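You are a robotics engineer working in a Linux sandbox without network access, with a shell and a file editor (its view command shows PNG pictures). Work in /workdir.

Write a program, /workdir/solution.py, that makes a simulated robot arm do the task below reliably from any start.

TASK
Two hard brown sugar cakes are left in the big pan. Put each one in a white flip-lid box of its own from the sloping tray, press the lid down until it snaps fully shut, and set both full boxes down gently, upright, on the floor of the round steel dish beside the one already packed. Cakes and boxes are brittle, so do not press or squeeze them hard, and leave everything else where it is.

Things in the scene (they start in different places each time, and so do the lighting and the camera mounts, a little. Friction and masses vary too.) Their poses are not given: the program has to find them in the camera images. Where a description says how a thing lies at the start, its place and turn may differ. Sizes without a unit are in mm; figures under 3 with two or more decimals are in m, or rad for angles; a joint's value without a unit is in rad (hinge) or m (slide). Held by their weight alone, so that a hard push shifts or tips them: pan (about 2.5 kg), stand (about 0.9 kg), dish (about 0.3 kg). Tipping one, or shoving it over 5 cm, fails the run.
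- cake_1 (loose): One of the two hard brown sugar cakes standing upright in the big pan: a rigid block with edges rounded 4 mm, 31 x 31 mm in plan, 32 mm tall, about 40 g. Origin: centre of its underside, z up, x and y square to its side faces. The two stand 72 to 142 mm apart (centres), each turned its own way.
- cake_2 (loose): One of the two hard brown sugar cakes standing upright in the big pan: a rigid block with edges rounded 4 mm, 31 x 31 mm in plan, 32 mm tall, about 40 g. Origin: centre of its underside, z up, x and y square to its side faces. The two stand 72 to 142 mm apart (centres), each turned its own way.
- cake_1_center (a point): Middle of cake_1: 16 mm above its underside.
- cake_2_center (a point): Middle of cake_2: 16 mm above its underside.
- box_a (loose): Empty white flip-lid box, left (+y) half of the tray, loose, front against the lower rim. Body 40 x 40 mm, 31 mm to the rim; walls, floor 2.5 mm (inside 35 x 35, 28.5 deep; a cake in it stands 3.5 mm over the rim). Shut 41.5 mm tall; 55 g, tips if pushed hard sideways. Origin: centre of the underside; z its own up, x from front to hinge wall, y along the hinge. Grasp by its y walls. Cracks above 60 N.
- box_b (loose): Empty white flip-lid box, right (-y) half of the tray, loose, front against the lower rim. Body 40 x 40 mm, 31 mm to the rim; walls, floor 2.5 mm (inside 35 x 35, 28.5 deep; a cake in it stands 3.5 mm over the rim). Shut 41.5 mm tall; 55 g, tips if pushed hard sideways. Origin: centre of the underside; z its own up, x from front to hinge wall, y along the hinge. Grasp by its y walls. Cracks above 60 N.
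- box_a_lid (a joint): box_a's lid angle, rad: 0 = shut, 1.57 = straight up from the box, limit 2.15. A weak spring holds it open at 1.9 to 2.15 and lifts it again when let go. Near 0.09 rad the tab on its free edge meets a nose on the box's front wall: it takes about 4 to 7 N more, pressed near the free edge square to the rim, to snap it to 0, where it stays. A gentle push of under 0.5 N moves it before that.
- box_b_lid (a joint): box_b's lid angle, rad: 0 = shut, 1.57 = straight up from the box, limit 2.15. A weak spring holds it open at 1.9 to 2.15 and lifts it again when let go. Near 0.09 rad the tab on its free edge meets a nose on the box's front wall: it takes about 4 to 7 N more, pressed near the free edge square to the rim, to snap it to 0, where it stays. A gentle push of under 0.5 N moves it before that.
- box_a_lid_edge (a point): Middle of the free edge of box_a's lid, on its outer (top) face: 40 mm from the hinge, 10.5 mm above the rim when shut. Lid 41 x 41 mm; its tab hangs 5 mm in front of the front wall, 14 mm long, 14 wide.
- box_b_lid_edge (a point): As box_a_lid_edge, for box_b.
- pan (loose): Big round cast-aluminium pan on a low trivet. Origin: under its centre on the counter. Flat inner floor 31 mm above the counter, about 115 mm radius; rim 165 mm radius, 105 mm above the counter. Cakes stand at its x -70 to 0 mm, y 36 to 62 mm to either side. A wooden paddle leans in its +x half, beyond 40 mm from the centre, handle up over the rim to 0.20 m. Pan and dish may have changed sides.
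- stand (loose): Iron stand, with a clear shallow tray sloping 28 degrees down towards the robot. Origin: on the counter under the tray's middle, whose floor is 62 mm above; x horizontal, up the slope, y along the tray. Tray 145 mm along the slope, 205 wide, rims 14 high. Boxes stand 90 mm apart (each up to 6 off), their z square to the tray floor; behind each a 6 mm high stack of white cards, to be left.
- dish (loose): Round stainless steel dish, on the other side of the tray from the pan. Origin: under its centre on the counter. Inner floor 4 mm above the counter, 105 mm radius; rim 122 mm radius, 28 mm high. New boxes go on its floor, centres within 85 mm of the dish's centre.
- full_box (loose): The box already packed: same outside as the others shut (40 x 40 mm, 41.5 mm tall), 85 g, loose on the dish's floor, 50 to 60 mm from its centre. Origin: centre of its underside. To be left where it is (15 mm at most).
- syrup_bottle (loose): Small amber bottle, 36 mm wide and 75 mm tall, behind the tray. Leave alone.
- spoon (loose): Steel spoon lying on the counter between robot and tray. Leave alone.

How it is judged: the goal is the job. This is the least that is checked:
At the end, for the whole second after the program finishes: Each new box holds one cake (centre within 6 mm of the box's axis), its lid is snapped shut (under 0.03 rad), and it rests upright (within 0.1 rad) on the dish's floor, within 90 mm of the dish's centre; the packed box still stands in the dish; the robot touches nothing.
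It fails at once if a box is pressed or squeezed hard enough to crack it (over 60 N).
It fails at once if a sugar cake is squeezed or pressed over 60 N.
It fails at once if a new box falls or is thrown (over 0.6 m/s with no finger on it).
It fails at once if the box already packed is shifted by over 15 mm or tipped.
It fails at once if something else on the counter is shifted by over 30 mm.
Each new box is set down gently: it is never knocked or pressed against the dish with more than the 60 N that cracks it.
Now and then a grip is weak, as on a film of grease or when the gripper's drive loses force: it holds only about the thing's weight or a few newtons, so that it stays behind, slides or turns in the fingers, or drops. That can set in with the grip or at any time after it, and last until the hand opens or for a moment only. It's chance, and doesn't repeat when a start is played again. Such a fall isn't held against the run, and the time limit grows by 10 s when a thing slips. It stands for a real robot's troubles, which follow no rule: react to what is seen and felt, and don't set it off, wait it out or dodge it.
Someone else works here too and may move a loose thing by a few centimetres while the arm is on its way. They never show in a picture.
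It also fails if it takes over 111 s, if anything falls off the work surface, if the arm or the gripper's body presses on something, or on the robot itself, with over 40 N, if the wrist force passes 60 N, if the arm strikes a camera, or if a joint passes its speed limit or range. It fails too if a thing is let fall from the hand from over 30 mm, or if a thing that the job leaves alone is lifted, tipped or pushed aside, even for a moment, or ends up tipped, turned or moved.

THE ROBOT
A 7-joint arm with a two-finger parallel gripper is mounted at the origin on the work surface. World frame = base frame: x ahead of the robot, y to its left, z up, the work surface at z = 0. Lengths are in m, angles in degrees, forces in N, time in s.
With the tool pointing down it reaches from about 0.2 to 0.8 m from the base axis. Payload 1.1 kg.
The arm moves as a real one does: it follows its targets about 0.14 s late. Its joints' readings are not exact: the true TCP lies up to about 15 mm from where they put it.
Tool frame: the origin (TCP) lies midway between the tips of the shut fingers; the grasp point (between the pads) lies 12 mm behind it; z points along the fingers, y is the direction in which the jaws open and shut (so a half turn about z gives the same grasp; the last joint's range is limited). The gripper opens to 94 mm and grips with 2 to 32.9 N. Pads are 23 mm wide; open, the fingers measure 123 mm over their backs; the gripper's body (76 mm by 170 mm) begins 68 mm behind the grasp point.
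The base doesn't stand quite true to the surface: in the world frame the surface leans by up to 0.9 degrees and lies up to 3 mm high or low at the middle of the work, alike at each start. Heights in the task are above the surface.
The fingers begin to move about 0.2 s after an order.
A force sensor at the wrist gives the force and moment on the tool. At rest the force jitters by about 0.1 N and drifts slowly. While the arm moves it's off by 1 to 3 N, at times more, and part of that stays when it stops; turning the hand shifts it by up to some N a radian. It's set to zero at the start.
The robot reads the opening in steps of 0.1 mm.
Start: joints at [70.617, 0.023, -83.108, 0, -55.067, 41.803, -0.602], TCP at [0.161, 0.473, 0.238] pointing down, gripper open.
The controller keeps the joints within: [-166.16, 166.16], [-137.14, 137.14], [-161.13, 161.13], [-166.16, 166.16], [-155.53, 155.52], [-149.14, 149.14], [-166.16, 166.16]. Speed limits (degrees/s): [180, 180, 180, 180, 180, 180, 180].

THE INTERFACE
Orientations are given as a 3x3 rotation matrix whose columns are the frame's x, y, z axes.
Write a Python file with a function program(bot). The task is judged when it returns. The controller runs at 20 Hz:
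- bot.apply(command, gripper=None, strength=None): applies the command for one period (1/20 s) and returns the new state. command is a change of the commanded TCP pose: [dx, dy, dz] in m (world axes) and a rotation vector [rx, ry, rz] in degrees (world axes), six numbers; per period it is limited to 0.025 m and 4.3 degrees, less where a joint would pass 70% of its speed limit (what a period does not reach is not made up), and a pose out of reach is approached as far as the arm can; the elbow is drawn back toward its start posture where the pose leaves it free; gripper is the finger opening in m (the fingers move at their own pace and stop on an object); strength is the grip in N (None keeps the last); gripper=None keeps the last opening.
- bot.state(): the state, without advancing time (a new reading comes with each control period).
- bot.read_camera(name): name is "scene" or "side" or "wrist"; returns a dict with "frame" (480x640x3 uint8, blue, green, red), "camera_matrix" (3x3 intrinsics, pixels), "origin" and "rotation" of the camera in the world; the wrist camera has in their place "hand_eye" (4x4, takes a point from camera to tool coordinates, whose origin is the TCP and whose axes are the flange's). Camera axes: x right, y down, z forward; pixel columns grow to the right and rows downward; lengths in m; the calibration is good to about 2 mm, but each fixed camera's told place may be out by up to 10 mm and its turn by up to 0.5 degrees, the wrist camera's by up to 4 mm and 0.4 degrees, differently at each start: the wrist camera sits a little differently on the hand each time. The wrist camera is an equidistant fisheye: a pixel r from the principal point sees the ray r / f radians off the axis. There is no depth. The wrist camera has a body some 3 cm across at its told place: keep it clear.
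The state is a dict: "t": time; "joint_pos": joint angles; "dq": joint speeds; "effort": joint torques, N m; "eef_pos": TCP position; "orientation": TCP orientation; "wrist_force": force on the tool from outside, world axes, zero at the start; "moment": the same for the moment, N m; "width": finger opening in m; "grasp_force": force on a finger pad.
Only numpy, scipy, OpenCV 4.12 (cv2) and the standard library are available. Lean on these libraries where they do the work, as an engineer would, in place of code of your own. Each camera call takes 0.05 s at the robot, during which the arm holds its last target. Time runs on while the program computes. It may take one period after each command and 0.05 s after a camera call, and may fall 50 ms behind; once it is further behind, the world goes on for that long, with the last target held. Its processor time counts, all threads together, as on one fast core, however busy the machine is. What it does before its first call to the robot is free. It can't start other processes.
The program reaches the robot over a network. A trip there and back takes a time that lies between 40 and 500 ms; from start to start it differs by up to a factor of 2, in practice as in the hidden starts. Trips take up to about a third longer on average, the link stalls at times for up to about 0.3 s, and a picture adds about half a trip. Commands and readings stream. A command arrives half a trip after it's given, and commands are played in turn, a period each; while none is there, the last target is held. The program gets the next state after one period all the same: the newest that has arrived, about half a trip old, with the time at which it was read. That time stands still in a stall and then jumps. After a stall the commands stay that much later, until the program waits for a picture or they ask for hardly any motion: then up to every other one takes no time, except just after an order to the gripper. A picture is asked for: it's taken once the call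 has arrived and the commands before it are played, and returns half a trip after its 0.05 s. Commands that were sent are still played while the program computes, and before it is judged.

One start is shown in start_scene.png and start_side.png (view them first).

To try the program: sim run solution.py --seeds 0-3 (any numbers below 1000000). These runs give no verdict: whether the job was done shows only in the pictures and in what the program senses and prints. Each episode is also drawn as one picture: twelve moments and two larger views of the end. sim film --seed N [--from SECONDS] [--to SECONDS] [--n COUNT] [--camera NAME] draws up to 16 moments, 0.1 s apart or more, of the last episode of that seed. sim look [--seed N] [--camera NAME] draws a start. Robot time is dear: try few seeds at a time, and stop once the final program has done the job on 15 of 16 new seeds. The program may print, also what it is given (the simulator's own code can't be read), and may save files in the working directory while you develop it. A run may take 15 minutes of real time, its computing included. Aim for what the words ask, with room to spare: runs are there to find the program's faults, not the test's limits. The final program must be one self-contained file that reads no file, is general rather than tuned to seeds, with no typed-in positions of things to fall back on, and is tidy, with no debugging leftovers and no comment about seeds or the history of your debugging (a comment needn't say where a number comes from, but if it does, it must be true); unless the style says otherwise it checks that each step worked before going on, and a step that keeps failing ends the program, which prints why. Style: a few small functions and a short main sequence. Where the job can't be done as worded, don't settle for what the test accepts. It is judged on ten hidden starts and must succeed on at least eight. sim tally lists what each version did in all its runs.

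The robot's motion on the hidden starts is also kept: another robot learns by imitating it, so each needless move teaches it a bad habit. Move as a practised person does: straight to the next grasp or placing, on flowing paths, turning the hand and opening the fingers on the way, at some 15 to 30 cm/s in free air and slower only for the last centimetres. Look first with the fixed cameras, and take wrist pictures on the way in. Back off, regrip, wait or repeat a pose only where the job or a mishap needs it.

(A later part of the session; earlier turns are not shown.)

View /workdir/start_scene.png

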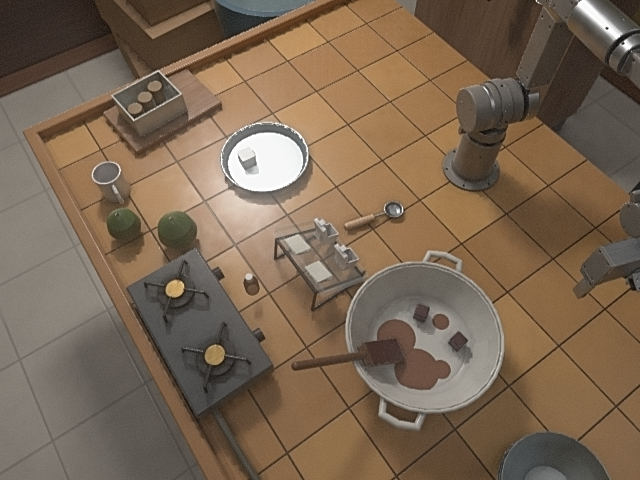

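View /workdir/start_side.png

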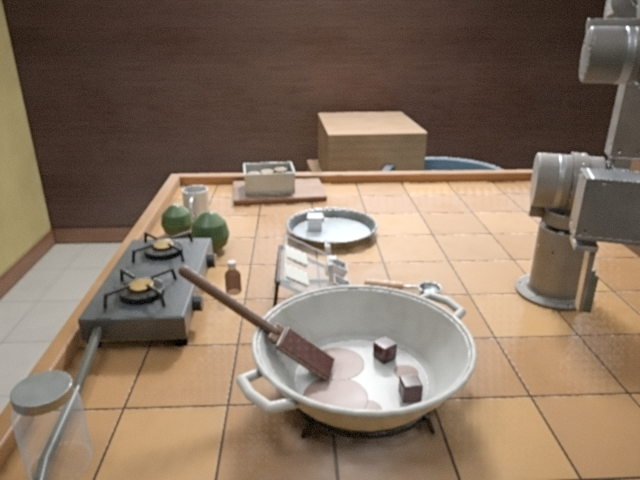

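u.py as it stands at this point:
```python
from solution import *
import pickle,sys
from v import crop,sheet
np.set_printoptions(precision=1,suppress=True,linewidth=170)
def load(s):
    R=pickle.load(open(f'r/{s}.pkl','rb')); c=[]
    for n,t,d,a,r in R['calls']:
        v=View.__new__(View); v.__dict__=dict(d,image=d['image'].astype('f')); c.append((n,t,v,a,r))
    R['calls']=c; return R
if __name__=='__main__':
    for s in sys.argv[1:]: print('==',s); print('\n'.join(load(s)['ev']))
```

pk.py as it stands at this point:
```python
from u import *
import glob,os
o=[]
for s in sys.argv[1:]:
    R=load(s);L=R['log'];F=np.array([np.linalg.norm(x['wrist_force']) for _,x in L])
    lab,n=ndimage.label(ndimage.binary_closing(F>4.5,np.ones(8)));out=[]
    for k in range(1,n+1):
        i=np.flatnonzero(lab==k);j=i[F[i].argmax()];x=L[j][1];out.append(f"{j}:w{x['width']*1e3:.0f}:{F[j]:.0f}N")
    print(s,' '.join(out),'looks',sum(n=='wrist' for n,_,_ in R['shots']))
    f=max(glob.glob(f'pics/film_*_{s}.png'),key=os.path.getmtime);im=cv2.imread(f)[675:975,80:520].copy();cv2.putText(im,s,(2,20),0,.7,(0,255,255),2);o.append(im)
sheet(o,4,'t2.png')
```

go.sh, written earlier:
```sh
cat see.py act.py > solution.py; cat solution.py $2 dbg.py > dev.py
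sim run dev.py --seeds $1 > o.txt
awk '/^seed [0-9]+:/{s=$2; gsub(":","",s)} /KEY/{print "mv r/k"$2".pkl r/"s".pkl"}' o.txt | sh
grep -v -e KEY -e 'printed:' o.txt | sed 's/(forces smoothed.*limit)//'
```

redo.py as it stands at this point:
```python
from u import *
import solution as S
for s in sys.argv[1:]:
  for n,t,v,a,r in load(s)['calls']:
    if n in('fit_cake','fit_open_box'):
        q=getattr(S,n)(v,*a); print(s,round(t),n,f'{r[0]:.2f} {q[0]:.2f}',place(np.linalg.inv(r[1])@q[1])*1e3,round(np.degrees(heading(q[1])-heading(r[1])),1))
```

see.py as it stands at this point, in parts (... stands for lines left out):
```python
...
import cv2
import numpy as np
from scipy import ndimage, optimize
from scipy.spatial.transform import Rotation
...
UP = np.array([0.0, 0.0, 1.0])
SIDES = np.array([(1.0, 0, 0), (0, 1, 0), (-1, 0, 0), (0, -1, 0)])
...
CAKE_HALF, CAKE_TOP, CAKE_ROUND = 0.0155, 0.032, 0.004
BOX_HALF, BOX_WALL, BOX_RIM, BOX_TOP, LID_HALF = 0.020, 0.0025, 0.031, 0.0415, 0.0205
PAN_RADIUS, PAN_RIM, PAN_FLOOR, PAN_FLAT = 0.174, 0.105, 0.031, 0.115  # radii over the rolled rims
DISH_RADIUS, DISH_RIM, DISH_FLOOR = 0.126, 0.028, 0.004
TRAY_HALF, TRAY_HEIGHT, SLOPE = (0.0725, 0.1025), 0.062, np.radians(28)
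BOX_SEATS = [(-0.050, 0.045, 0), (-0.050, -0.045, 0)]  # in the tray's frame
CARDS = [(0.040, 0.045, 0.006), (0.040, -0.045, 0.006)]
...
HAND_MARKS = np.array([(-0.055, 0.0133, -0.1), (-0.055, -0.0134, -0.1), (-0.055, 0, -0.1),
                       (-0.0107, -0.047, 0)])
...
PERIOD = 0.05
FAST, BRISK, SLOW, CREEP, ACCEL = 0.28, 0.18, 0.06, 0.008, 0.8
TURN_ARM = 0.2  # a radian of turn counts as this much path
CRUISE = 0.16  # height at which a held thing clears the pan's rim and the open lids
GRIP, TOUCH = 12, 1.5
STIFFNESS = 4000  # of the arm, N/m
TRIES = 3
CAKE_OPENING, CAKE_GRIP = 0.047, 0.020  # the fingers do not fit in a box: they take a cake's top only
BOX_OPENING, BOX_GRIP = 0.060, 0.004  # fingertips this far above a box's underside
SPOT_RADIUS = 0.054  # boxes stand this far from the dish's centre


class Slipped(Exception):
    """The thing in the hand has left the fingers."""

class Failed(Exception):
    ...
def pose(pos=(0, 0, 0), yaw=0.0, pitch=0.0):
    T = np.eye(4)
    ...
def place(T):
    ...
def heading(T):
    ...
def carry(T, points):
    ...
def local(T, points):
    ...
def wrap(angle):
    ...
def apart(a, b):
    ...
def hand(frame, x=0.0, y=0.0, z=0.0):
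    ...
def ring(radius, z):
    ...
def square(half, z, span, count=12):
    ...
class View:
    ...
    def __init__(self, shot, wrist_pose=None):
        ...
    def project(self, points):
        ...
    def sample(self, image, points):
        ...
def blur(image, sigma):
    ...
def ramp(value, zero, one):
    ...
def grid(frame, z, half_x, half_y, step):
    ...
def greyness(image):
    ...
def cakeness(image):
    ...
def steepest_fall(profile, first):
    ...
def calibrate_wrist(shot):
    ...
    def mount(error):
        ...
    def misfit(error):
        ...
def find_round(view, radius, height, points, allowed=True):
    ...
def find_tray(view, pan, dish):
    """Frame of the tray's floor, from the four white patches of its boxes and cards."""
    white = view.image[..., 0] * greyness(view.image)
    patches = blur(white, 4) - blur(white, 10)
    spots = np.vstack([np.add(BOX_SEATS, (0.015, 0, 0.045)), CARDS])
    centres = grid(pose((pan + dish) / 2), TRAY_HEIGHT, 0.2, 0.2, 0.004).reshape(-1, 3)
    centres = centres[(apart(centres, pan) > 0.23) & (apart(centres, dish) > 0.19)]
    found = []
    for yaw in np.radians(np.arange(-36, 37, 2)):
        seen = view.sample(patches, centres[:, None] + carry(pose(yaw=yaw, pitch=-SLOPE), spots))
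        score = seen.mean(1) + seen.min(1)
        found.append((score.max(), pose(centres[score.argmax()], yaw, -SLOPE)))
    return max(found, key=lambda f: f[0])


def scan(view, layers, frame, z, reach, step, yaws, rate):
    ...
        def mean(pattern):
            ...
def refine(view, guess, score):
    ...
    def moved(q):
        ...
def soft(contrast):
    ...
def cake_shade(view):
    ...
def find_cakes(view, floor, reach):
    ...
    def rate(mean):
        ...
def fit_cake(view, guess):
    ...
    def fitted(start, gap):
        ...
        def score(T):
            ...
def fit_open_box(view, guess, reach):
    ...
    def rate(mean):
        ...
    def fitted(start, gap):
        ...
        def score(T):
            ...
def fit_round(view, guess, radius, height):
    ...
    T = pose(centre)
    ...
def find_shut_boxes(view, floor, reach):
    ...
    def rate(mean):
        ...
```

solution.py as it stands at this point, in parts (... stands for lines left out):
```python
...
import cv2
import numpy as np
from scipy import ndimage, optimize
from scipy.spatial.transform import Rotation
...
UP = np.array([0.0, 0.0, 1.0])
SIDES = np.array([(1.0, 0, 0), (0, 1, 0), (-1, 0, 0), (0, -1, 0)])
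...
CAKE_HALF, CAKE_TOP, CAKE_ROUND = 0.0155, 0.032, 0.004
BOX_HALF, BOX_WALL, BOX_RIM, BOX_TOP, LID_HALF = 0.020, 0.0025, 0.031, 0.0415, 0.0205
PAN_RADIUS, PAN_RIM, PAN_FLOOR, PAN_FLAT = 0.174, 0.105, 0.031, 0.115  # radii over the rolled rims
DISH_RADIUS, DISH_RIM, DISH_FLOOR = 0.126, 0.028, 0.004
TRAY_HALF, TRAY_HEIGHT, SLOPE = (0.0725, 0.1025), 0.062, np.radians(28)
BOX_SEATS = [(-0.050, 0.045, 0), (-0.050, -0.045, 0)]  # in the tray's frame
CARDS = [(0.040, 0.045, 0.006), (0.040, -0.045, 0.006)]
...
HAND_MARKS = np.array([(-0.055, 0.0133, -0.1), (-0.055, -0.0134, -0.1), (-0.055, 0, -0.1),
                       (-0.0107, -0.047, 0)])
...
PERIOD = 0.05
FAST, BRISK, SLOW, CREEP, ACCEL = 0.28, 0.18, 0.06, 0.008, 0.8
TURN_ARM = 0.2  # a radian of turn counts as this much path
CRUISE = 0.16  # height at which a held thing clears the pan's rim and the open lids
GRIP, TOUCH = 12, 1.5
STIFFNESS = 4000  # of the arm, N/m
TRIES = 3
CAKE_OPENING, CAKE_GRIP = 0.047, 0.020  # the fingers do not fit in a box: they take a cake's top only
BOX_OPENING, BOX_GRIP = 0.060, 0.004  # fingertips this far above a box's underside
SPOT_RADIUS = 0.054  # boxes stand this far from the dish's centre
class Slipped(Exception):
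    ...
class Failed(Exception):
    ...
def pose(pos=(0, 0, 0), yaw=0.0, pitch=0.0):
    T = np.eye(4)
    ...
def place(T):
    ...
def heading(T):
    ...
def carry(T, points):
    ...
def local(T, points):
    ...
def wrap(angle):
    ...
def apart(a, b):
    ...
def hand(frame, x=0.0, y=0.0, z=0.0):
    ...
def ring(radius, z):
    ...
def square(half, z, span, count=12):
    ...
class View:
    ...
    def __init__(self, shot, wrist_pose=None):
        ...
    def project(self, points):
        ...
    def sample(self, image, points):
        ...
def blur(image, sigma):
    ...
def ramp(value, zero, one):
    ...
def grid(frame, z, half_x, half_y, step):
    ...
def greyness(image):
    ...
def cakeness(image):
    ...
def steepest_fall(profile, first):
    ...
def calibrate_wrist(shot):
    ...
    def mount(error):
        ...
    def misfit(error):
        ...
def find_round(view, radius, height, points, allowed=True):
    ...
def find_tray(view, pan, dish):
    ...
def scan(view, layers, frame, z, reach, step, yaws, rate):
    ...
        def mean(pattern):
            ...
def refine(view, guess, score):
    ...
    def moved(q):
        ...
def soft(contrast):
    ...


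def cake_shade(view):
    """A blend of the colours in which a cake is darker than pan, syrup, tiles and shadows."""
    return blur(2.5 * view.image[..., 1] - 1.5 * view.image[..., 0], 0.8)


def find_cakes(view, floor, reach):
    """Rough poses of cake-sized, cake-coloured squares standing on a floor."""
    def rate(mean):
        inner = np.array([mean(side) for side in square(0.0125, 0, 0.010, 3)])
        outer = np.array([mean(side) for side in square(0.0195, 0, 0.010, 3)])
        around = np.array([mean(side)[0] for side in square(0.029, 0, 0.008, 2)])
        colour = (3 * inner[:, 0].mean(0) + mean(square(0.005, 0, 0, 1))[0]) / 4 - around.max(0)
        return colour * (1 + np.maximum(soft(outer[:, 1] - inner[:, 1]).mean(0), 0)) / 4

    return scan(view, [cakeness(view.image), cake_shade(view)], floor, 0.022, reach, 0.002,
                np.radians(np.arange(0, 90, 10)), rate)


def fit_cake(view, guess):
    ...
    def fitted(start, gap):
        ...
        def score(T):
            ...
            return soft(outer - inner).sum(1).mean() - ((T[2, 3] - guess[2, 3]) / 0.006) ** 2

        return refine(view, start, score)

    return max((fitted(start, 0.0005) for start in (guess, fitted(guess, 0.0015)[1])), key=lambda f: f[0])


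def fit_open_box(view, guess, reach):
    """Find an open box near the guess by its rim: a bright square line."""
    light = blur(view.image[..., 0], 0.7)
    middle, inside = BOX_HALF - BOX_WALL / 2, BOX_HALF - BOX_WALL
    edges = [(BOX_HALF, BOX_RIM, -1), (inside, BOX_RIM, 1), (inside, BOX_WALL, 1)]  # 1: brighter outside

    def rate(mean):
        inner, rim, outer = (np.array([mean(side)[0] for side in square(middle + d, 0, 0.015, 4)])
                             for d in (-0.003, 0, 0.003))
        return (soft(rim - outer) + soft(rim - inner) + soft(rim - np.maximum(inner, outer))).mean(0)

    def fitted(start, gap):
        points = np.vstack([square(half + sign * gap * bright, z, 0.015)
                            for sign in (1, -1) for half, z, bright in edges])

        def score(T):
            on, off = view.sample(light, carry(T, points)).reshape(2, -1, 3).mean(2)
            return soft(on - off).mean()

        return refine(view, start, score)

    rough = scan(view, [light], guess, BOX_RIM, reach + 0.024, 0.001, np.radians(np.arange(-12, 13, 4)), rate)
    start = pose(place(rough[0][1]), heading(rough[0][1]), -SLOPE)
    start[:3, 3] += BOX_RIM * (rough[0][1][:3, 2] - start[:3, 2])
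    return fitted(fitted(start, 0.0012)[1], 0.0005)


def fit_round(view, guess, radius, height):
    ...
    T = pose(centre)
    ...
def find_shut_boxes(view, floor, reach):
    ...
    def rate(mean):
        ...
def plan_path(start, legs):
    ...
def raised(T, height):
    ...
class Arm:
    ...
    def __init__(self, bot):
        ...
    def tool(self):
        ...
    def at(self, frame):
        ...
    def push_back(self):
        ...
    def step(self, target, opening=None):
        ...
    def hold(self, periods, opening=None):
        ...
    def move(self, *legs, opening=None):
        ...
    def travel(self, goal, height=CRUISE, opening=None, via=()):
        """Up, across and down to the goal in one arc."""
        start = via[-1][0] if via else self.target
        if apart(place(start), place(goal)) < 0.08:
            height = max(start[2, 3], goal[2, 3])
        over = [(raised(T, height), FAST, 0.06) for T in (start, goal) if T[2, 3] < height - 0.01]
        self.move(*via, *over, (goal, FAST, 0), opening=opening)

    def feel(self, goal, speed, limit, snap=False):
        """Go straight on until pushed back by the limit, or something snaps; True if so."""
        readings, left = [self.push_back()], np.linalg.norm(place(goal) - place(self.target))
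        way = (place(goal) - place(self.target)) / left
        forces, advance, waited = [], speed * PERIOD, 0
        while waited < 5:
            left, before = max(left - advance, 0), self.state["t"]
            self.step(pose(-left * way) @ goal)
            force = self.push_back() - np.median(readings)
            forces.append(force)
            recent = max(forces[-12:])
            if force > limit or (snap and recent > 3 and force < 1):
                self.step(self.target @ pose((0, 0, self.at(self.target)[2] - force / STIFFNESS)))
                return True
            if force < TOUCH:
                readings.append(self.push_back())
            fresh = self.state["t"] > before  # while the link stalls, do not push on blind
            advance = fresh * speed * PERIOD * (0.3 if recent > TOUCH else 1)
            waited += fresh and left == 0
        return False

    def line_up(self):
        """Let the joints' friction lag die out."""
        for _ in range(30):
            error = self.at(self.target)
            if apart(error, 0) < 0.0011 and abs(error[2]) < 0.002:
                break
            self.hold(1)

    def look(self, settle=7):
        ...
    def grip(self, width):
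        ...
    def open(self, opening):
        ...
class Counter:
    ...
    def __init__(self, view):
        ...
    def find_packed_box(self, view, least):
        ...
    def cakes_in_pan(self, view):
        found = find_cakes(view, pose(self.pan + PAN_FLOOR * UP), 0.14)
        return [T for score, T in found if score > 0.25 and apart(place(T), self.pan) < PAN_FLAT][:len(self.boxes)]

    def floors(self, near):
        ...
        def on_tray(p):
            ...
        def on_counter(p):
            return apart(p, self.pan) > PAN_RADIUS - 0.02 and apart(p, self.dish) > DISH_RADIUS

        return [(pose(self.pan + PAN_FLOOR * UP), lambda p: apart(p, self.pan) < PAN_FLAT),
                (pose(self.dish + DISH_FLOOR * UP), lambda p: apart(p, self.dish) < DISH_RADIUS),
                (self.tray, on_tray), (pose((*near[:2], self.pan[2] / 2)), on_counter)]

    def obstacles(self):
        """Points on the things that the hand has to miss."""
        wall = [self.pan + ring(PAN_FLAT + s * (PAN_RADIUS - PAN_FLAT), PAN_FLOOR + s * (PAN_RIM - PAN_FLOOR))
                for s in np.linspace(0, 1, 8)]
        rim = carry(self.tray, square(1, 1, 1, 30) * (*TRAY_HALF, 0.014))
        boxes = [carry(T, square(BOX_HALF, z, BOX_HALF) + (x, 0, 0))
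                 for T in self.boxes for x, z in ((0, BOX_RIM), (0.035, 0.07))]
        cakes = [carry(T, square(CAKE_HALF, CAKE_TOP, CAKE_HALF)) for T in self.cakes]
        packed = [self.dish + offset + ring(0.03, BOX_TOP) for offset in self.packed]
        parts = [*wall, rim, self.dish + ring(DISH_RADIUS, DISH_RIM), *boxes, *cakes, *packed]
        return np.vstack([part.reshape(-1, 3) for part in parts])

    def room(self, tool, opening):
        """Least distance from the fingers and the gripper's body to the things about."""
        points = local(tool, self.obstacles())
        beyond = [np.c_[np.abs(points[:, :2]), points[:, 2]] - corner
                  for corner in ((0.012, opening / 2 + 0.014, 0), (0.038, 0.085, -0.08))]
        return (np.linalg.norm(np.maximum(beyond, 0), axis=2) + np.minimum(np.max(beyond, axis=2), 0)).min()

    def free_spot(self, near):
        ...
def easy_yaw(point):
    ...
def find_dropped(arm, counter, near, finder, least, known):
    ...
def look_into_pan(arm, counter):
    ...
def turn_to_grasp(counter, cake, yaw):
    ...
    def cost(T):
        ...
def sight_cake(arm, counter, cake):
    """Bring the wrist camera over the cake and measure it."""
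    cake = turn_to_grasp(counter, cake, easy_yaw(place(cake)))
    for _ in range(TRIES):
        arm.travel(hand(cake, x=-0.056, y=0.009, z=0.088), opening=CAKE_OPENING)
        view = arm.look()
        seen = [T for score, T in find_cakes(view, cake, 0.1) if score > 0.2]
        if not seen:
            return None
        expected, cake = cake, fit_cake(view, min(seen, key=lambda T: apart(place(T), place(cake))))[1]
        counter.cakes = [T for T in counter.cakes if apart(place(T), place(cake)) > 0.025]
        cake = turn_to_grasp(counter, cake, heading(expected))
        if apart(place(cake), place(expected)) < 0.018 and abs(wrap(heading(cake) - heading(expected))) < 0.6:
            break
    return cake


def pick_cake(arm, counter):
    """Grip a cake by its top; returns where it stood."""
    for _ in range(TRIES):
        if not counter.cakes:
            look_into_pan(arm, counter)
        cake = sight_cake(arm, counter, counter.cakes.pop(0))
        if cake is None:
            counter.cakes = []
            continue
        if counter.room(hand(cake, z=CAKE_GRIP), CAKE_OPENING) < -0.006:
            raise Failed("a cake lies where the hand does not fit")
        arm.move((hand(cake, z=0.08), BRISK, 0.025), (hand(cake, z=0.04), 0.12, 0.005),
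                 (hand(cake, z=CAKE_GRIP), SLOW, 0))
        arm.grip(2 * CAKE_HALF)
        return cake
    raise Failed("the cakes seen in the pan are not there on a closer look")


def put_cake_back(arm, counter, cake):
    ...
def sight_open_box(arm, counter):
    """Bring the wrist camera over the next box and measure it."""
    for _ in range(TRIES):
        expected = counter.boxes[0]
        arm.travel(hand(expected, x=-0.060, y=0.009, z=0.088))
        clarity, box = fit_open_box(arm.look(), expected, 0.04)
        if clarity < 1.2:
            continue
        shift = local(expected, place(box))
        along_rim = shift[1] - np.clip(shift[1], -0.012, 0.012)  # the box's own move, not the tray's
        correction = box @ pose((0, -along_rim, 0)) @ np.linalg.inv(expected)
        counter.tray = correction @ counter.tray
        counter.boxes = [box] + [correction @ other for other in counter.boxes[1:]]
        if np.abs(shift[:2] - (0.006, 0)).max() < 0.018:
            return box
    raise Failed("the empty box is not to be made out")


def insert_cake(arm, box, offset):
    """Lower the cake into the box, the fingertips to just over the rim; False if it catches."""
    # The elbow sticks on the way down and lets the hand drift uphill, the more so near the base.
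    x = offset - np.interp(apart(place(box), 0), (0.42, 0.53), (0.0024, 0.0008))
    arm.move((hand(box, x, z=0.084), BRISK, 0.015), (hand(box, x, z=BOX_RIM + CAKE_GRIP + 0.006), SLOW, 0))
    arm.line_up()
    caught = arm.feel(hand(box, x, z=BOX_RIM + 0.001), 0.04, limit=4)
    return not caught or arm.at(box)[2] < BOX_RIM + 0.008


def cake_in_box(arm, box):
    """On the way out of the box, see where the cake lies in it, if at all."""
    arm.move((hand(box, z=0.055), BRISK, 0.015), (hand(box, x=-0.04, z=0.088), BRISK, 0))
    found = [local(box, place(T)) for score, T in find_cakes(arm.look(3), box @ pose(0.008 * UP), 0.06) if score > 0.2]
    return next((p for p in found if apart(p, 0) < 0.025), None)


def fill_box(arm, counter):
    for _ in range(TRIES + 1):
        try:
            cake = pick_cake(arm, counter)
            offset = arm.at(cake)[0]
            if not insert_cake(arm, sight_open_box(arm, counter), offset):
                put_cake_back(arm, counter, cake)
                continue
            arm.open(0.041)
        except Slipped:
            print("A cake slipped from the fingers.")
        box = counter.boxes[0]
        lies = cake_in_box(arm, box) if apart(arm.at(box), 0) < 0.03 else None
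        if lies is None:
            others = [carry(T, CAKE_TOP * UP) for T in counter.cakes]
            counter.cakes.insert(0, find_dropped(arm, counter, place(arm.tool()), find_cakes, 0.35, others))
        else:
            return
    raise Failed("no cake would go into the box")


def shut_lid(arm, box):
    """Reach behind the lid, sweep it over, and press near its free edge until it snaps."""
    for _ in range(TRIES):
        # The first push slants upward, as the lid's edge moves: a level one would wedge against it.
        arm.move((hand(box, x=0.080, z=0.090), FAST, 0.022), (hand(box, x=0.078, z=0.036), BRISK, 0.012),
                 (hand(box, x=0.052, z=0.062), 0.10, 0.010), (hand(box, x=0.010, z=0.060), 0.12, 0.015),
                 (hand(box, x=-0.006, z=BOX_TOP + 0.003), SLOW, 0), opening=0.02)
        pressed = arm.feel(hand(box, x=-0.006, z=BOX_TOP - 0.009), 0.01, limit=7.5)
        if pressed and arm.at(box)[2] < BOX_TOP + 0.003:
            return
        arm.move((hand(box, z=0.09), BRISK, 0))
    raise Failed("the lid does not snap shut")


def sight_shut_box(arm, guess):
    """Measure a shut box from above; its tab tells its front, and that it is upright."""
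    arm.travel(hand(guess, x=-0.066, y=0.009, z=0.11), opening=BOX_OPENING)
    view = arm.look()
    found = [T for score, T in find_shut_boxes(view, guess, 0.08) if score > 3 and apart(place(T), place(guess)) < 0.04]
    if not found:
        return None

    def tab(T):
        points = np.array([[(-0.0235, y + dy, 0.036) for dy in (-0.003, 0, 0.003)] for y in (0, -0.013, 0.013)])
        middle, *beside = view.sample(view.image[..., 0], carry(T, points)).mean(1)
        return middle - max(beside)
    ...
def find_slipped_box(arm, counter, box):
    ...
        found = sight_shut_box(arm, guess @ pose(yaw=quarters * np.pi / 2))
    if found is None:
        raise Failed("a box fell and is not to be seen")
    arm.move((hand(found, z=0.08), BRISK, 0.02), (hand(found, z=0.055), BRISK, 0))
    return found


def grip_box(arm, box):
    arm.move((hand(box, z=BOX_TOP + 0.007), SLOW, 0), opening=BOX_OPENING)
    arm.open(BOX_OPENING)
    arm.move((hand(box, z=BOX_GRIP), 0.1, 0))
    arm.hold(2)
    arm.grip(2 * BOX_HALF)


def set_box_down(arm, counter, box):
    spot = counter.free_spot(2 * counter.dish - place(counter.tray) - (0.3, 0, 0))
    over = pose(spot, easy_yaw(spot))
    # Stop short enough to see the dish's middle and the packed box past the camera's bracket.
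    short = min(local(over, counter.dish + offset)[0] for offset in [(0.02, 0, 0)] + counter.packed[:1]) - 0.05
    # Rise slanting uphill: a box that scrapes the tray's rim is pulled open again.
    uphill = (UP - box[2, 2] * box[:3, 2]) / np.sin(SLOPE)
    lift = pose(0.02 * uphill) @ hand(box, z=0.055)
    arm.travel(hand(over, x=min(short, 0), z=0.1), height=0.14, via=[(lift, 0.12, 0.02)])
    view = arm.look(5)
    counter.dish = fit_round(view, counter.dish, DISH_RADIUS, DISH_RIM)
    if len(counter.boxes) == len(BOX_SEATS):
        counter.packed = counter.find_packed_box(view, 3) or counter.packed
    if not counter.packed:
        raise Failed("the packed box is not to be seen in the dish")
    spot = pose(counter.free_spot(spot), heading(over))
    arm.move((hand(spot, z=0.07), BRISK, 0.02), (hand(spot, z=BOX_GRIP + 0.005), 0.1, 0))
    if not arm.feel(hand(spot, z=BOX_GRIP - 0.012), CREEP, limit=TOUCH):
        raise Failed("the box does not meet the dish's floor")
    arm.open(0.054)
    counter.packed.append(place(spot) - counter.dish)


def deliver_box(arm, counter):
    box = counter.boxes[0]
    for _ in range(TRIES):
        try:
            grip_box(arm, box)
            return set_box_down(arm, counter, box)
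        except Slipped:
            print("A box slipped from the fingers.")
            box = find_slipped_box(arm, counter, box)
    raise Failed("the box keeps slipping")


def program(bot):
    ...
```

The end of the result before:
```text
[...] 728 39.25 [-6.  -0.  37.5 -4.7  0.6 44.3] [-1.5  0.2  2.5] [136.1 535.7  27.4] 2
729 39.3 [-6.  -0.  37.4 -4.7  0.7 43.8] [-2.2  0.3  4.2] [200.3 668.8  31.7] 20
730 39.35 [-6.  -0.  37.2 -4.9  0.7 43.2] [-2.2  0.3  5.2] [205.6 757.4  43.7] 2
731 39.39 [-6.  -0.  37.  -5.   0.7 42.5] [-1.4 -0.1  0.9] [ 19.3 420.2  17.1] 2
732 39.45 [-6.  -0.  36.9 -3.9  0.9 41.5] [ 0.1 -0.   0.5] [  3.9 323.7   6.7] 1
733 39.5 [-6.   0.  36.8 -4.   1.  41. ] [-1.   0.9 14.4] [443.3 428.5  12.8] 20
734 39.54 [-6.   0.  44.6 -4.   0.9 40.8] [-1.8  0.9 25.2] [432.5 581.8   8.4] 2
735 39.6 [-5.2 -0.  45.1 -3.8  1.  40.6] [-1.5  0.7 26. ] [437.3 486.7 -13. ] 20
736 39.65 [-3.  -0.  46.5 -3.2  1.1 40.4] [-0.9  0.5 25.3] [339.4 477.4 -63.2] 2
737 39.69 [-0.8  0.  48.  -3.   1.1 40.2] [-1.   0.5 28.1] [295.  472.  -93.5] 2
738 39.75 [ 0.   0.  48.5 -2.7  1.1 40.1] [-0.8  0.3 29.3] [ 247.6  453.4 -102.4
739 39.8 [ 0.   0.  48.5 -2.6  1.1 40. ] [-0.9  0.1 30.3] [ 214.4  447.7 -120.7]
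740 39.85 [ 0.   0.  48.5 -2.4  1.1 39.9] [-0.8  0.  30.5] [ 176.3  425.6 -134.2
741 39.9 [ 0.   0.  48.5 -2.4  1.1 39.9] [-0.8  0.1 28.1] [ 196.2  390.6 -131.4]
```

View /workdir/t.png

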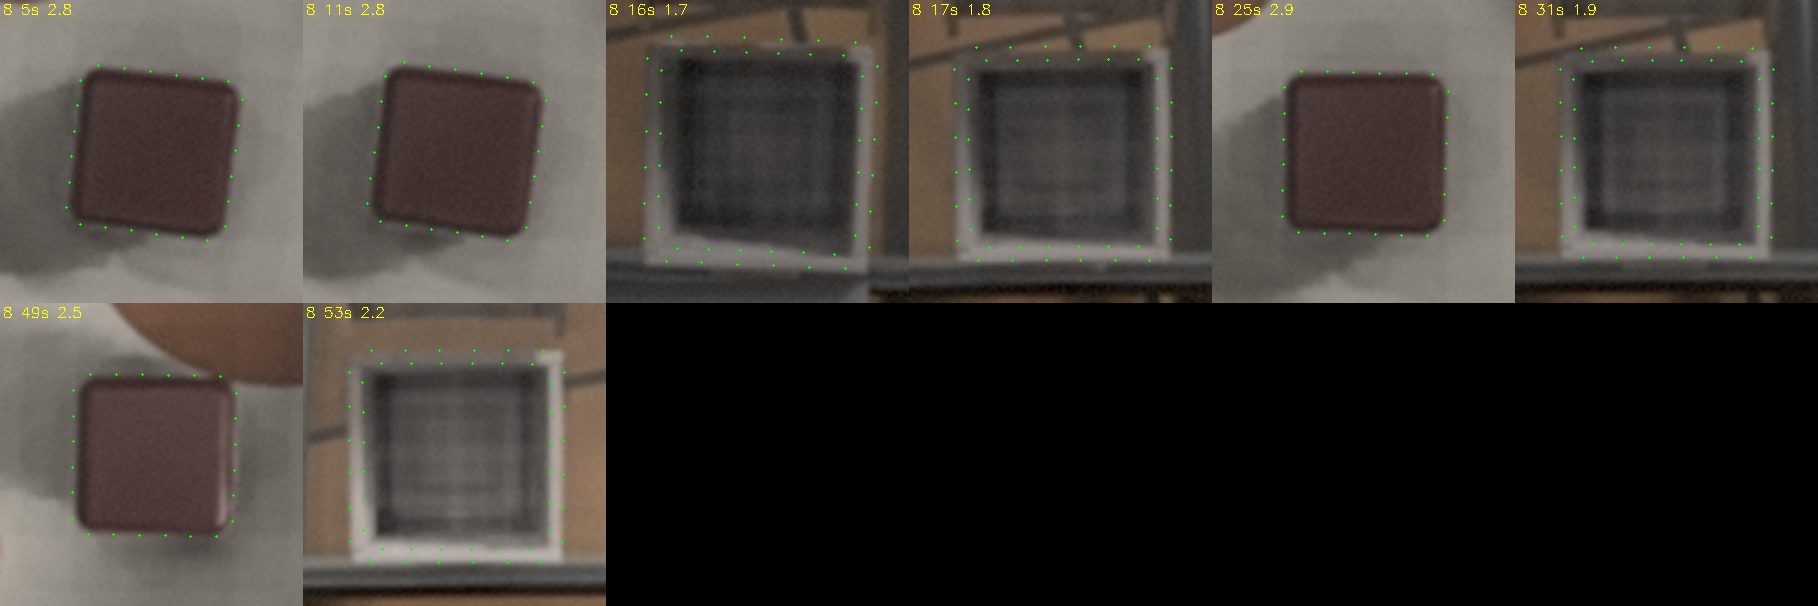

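```bash
cd /workdir; python3 - <<'E'
s=open('see.py').read()
s=s.replace('''    light = blur(view.image[..., 0], 0.7)
''','''    light, _, red = cv2.split(blur(view.image, 0.7))
    layers = np.dstack([light, 1.5 * (light - red)])
''').replace('''            on, off = view.sample(light, carry(T, points)).reshape(2, -1, 3).mean(2)
            return soft(on - off).mean()
''','''            on, off = view.sample(layers, carry(T, points)).reshape(2, len(edges), -1, 3, 2).mean(3)
            outer, inner, floor = soft(on - off)
            # A shaded rim may be no brighter than the tiles behind it, but it is still greyer.
            return (outer.max(1).mean() + inner[:, 0].mean() + floor[:, 0].mean() / 2) / 2.5
''')
open('see.py','w').write(s)
E
cat see.py act.py > solution.py; cat > redo.py <<'E'
from u import *
import solution as S
for s in sys.argv[1:]:
  R=load(s)
  for n,t,v,a,r in R['calls']:
    if n=='fit_open_box':
        q=getattr(S,n)(v,*a); B=r[1]
        P=local(q[1],np.array([x['eef_pos'] for _,x in R['log'] if t<x['t']<t+3]))
        k=(P[:,2]<.052)&(P[:,2]>.046)
        print(s,round(t),f'{r[0]:.2f} {q[0]:.2f}',local(r[1],place(q[1]))*1e3,place(q[1])*1e3,'vs guess',local(a[0],place(q[1]))*1e3,round(np.degrees(heading(q[1])-heading(a[0])),1),'entry',P[k].mean(0)[:2]*1e3 if k.any() else '')
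    if n=='find_cakes' and a[1]==.06: print('      lies',round(float(r[0][0]),2),local(B,place(r[0][1]))*1e3)
E
python3 redo.py 0 1 2 3 4 5 6 7 8 9 10
```

```text
0 11 2.89 2.75 [-0.   0.1  0.1] [506.3  -7.7  44.2] vs guess [10.8 -4.8  0.7] -1.8 entry [ 1.  -0.7]
0 38 2.98 2.86 [-0.1  0.   0.8] [472.7  79.8  46.7] vs guess [16.2 -1.2  0.7] -1.7 entry [ 2.9 -0.6]
1 13 2.00 2.18 [ 0.4 -0.1  2.2] [471.7   3.8  46.1] vs guess [-1.8  7.   9.5] -3.4 entry [2.2 0.9]
1 38 1.97 2.21 [ 0.3 -0.2  2.1] [464.  -90.7  44.6] vs guess [-6.3  2.4 10.2] -3.7 entry [2.  0.2]
2 9 2.82 2.90 [-0.1 -0.1 -0.2] [ 418.6 -115.5   44.8] vs guess [ 1.5 -7.9  6.3] -1.4 entry 
      lies 1.25 [-2. -2.  8.]
2 32 2.83 2.88 [-0.1  0.  -0.5] [427.7 -23.8  46.3] vs guess [1.1 2.1 0.9] -0.8 entry [2.  0.6]
      lies 1.27 [-2. -0.  8.]
3 12 2.93 2.85 [ 0.1 -0.1  0.7] [483.  -58.8  44.9] vs guess [-3.4  5.3  9. ] -2.1 entry [ 1.8 -0.2]
3 37 2.88 2.78 [ 0.  -0.1  1.2] [477.2  33.7  46.5] vs guess [0.7 8.  8.6] -2.0 entry [2.6 0.5]
4 9 2.73 2.80 [ 0.   0.1 -0.7] [521.7 -36.6  43.4] vs guess [5.8 5.6 2.4] -1.6 entry [ 0.5 -0.1]
      lies 0.7 [-4. -2.  8.]
4 31 2.73 2.81 [-0.   0.  -0.9] [512.3  56.7  44.8] vs guess [1.7 3.8 0.1] 0.5 entry [ 0.6 -0.3]
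      lies 0.77 [-4. -2.  8.]
5 11 2.60 2.76 [-0.1 -0.1 -0.1] [605.7  46.2  48.2] vs guess [ 0.6 19.6 10.6] -3.9 entry 
5 12 2.65 2.80 [-0.1  0.  -1.1] [605.6  46.4  49.4] vs guess [0.3 0.1 1. ] -0.9 entry [0.  0.7]
      lies 0.5 [8. 0. 8.]
5 34 2.63 2.73 [-0.1  0.1 -1.4] [596.7 -44.6  47.2] vs guess [ 0.2  6.3 -3.7] -0.1 entry [0.3 0.3]
      lies 0.7 [-0. -0.  8.]
6 11 2.22 2.39 [-0.2  0.1 -1.1] [523.2 -33.3  44.6] vs guess [-7.1  5.7 10.6] -3.7 entry [0.8 0.1]
      lies 0.94 [-2. -2.  8.]
6 35 2.08 2.38 [-0.4  0.1 -3.8] [ 526.5 -121.8   44. ] vs guess [ 2.1  1.5 -3. ] -0.9 entry [ 0.3 -0.5]
      lies 0.95 [-2. -2.  8.]
7 11 2.65 2.70 [ 0.1 -0.  -1. ] [504.1  55.9  45.6] vs guess [12.2  6.1  1.5] -2.5 entry [0.6 0.4]
      lies 1.04 [-2.  2.  8.]
7 39 2.70 2.78 [-0.1 -0.  -0.5] [504.7 -36.7  44.8] vs guess [ 0.7 -2.5 -2.3] -0.2 entry [ 0.3 -0.6]
      lies 1.13 [-2. -2.  8.]
8 16 1.67 1.95 [-1.1  0.4 -4. ] [ 464.  -158.7   42.8] vs guess [-13.2   6.8  11.9] -2.0 entry 
8 17 1.75 2.06 [-0.8  0.1 -5.3] [ 464.6 -158.3   42.8] vs guess [-0.8  0.9 -4.2] 0.5 entry [2.4 0.6]
8 31 1.86 2.10 [-0.6  0.3 -4. ] [ 464.3 -158.4   42.6] vs guess [-1.1 -0.  -5.4] 0.1 entry [ 1.5 -0.1]
      lies 0.76 [-4.  0.  8.]
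8 53 2.24 2.35 [-0.1  0.2 -1.3] [486.3 -67.6  45.6] vs guess [-0.3  3.7 -0.7] 0.1 entry [1.1 0.7]
      lies 1.1 [-2.  0.  8.]
9 11 2.62 2.72 [ 0.   0.2 -1.2] [555.7  58.8  48. ] vs guess [4.5 7.5 8.3] -1.1 entry [-0.1  0.8]
      lies 1.04 [-4.  0.  8.]
9 32 2.66 2.78 [-0.  -0.1 -0.6] [545.4 -33.   46.1] vs guess [ 0.7 -2.1 -3.7] 0.4 entry [-0.   0.5]
      lies 1.05 [-2.  0.  8.]
10 10 2.78 2.86 [-0.  -0.  -0.4] [501.2 -48.   44.8] vs guess [-2.2 -2.1  8.3] -0.5 entry [ 0.4 -0.2]
      lies 1.19 [-2. -0.  8.]
10 32 2.79 2.84 [-0.   0.2 -1.3] [494.2  43.3  46.4] vs guess [2.3 1.6 0.1] 0.1 entry [ 1.  -0.3]
      lies 1.2 [-2.  2.  8.]
```

```bash
cd /workdir; python3 - <<'E'
s=open('act.py').read()
def sub(a,b,new):
    global s
    i=s.index(a);j=s.index(b,i) if b else len(s); s=s[:i]+new+s[j:]
sub("    def feel","    def line_up",'''    def feel(self, goal, speed, limit, snap=False):
        """Go straight on until pushed back by the limit, or something snaps; True if so."""
        left = np.linalg.norm(place(goal) - place(self.target))
        way = (place(goal) - place(self.target)) / left
        free, forces, advance, waited = [self.push_back()], [], speed * PERIOD, 0
        while waited < 5 and len(forces) < 200:
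            left, before = max(left - advance, 0), self.state["t"]
            self.step(pose(-left * way) @ goal)
            force, lag = self.push_back() - np.median(free), -self.at(self.target)[2]
            forces.append(force)
            recent = max(forces[-12:])
            if force > limit or (snap and recent > 3 and force < 1):
                self.step(self.target @ pose((0, 0, -lag - force / STIFFNESS)))
                return True
            if force < TOUCH:
                free.append(self.push_back())
            # The target must not run away from an arm that sticks, or while the link stalls.
            fresh = self.state["t"] > before
            follows = fresh and lag < 0.001 + 0.35 * speed
            advance = follows * speed * PERIOD * (0.3 if recent > TOUCH else 1)
            waited += fresh and left == 0
        return False

''')
sub("def insert_cake","def shut_lid",'''def insert_cake(arm, box, offset):
    """Lower the cake into the box, the fingertips to just over the rim; False if it will not go."""
    # The elbow sticks on the way down and lets the hand drift uphill, the more so near the base.
    aim = offset - np.interp(apart(place(box), 0), (0.42, 0.56), (0.003, 0.0008))
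    arm.move((hand(box, aim, z=0.084), BRISK, 0.015), (hand(box, aim, z=CAKE_HOVER), SLOW, 0))
    for retry in (False, True):
        if retry:
            aim -= np.clip(arm.at(box)[0] - offset, -0.002, 0.002)
            arm.move((hand(box, aim, z=CAKE_HOVER), SLOW, 0))
            arm.hold(6)
        arm.line_up()
        if not arm.feel(hand(box, aim, z=BOX_RIM + 0.001), 0.04, limit=4) or arm.at(box)[2] < BOX_RIM + 0.008:
            return True
    return False


def cake_in_box(arm, box):
    """On the way out of the box, see where the cake lies in the box's frame; None if not there."""
    arm.move((hand(box, z=0.055), BRISK, 0.015), (hand(box, x=-0.048, z=0.088), BRISK, 0))
    found = find_cakes(arm.look(3), box @ pose(0.008 * UP), 0.06)
    places = [local(box, place(T)) for score, T in found if score > 0.2]
    return next((p for p in places if apart(p, 0) < 0.025), None)


def fill_box(arm, counter):
    """Get a cake into the next box, fetching it again if it slips or catches."""
    stood = None
    for _ in range(TRIES + 1):
        try:
            stood = reach_for_cake(arm, counter)
            arm.grip(2 * CAKE_HALF)
            offset = arm.at(stood)[0]
            box = sight_open_box(arm, counter)
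            if insert_cake(arm, box, offset):
                arm.open(0.041)
                lies = cake_in_box(arm, box)
                if lies is None:
                    raise Slipped
                if apart(lies, 0) < SEATED:
                    return
                arm.move((hand(box, *lies[:2], 0.08), BRISK, 0.015), (hand(box, *lies[:2], BOX_RIM + 0.004), SLOW, 0),
                         opening=BOX_OPENING)
                arm.grip(2 * CAKE_HALF)
            print("A cake caught on the box's rim.")
            put_cake_back(arm, counter, stood)
        except Slipped:
            print("A cake slipped from the fingers.")
            box = counter.boxes[0]
            lies = cake_in_box(arm, box) if apart(arm.at(box), 0) < 0.03 else None
            if lies is not None and apart(lies, 0) < SEATED:
                return
            if apart(place(arm.tool()), place(stood)) > 0.02:
                others = [carry(T, CAKE_TOP * UP) for T in counter.cakes]
                stood = find_dropped(arm, counter, place(arm.tool()), find_cakes, 0.35, others)
            counter.cakes.insert(0, stood)
    raise Failed("no cake would go into the box")


''')
s=s.replace('''def pick_cake(arm, counter):
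    """Grip a cake by its top; returns where it stood."""''','''def reach_for_cake(arm, counter):
    """Bring the open fingers round a cake's top; returns the cake's pose."""''').replace("        arm.grip(2 * CAKE_HALF)\n        return cake","        return cake")
sub("def grip_box","def set_box_down",'''def grip_box(arm, counter, box):
    """Grip low, so that the pads hold the body and not the wider lid; returns the tips' height."""
    height = BOX_GRIP if counter.room(hand(box, z=BOX_GRIP), BOX_OPENING) > 0.003 else BOX_GRIP + 0.014
    arm.move((hand(box, z=BOX_TOP + 0.007), SLOW, 0), opening=BOX_OPENING)
    arm.open(BOX_OPENING)
    arm.move((hand(box, z=height), 0.1, 0))
    arm.hold(2)
    arm.grip(2 * BOX_HALF)
    return height


''')
s=s.replace("def set_box_down(arm, counter, box):",'def set_box_down(arm, counter, box, height):\n    """Carry the box to a free place in the dish and let go once it is felt to stand."""')
sub("    arm.move((hand(spot, z=0.07)","def deliver_box",'''    # Fingers that have ridden up onto the wider lid mean that the box hangs lower.
    margin, speed = (0.036, 0.02) if arm.state["width"] > width + 0.0004 else (0.005, CREEP)
    arm.move((hand(spot, z=0.08), BRISK, 0.02), (hand(spot, z=height + margin), 0.12, 0))
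    if not arm.feel(hand(spot, z=height - 0.012), speed, limit=TOUCH + 0.5):
        raise Failed("the box does not meet the dish's floor")
    arm.open(BOX_OPENING)
    if arm.at(spot)[2] > height + 0.008 and sight_shut_box(arm, spot) is None:
        raise Failed("the box does not stand shut where it was put")
    counter.packed.append(place(spot) - counter.dish)


''')
s=s.replace("    spot = counter.free_spot(2 * counter.dish","    width = arm.state[\"width\"]\n    spot = counter.free_spot(2 * counter.dish")
s=s.replace("            grip_box(arm, box)\n            return set_box_down(arm, counter, box)","            return set_box_down(arm, counter, box, grip_box(arm, counter, box))")
s=s.replace('''    def obstacles(self):
        """Points on the things that the hand has to miss."""''','''    def obstacles(self, tip):
        """Points on the things that the hand has to miss, other than a box round its tip."""''')
s=s.replace("for T in self.boxes for x, z in ((0, BOX_RIM), (0.035, 0.07))]","for T in self.boxes if apart(place(T), tip) > 0.025 for x, z in ((0, BOX_RIM), (0.035, 0.07))]").replace("self.obstacles())","self.obstacles(place(tool)))")
s=s.replace("            box = find_slipped_box(arm, counter, box)","            box = counter.boxes[0] = find_slipped_box(arm, counter, box)")
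open('act.py','w').write(s)
s=open('see.py').read()
s=s.replace("0.060, 0.004","0.055, 0.003").replace("(0.015, 0, 0.045)","(0.013, 0, 0.040)")
s=s.replace("BOX_OPENING,","CAKE_HOVER = BOX_RIM + CAKE_GRIP + 0.006  # fingertips' height with the cake just over the rim\nSEATED = 0.009  # a cake seen this near a box's axis is inside it\nBOX_OPENING,",1)
open('see.py','w').write(s)
E
cat > inj.py <<'E'
# development only: let go of the k-th held thing after n periods
PLAN={1:28,3:9,5:52,7:17}
_st=Arm.step; _c=dict(k=0,n=0,held=False,open=0)
def st(s,T,opening=None):
    h=bool(s.held_width)
    if h and not _c['held']: _c['k']+=1;_c['n']=0
    _c['held']=h; _c['n']+=1
    if h and _c['k'] in PLAN:
        d=_c['n']-PLAN[_c['k']]
        if 0<=d<3: opening=s.held_width+.006
        if d==3: opening=0.
    return _st(s,T,opening)
Arm.step=st
E
sed -i 's/PLAN={.*}/PLAN={1:28,3:3,5:52,7:22}/' inj.py; sh go.sh 11-14 inj.py; python3 pk.py 11 12 13 14
```

```text
seed 11: ran (56.58 s, 0.46 s of it while the program computed)
  peaks : {'wrist_N': 18.11, 'joint_speed': 0.53}
    SLIP 8.2 [418.6  -4.3 168.1] 0.7
    A cake slipped from the fingers.
    SLIP 51.4 [ 401.7 -380.8   90.3] -21.8
    A box slipped from the fingers.
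    Stopped: a box fell over, and this program cannot right it
seed 12: ran (15.72 s, 0.28 s of it while the program computed)
  peaks : {'wrist_N': 1.88, 'joint_speed': 0.3}
    SLIP 10.4 [488.6   8.1 166.4] -6.8
    A cake slipped from the fingers.
    Stopped: a cake lies where the hand does not fit
seed 13: ran (17.07 s, 0.27 s of it while the program computed)
  peaks : {'wrist_N': 1.71, 'joint_speed': 0.39}
    SLIP 10.2 [414.9  -0.2 160.5] -4.0
    A cake slipped from the fingers.
    Stopped: a cake lies where the hand does not fit
seed 14: ran (26.62 s, 0.34 s of it while the program computed)
  peaks : {'wrist_N': 12.81, 'joint_speed': 0.44}
    SLIP 9.6 [389.5 -21.  168.5] 2.6
    A cake slipped from the fingers.
    A cake caught on the box's rim.
    Stopped: a cake lies where the hand does not fit
seed 11 drawn, picture: /workdir/pics/film_42_11.png
seed 12 drawn, picture: /workdir/pics/film_42_12.png
seed 13 drawn, picture: /workdir/pics/film_42_13.png
seed 14 drawn, picture: /workdir/pics/film_42_14.png
4 run
11 403:w20:16N 521:w41:18N 846:w20:18N looks 15
12  looks 5
13  looks 6
14 356:w31:15N 387:w31:7N 422:w31:17N looks 7
```

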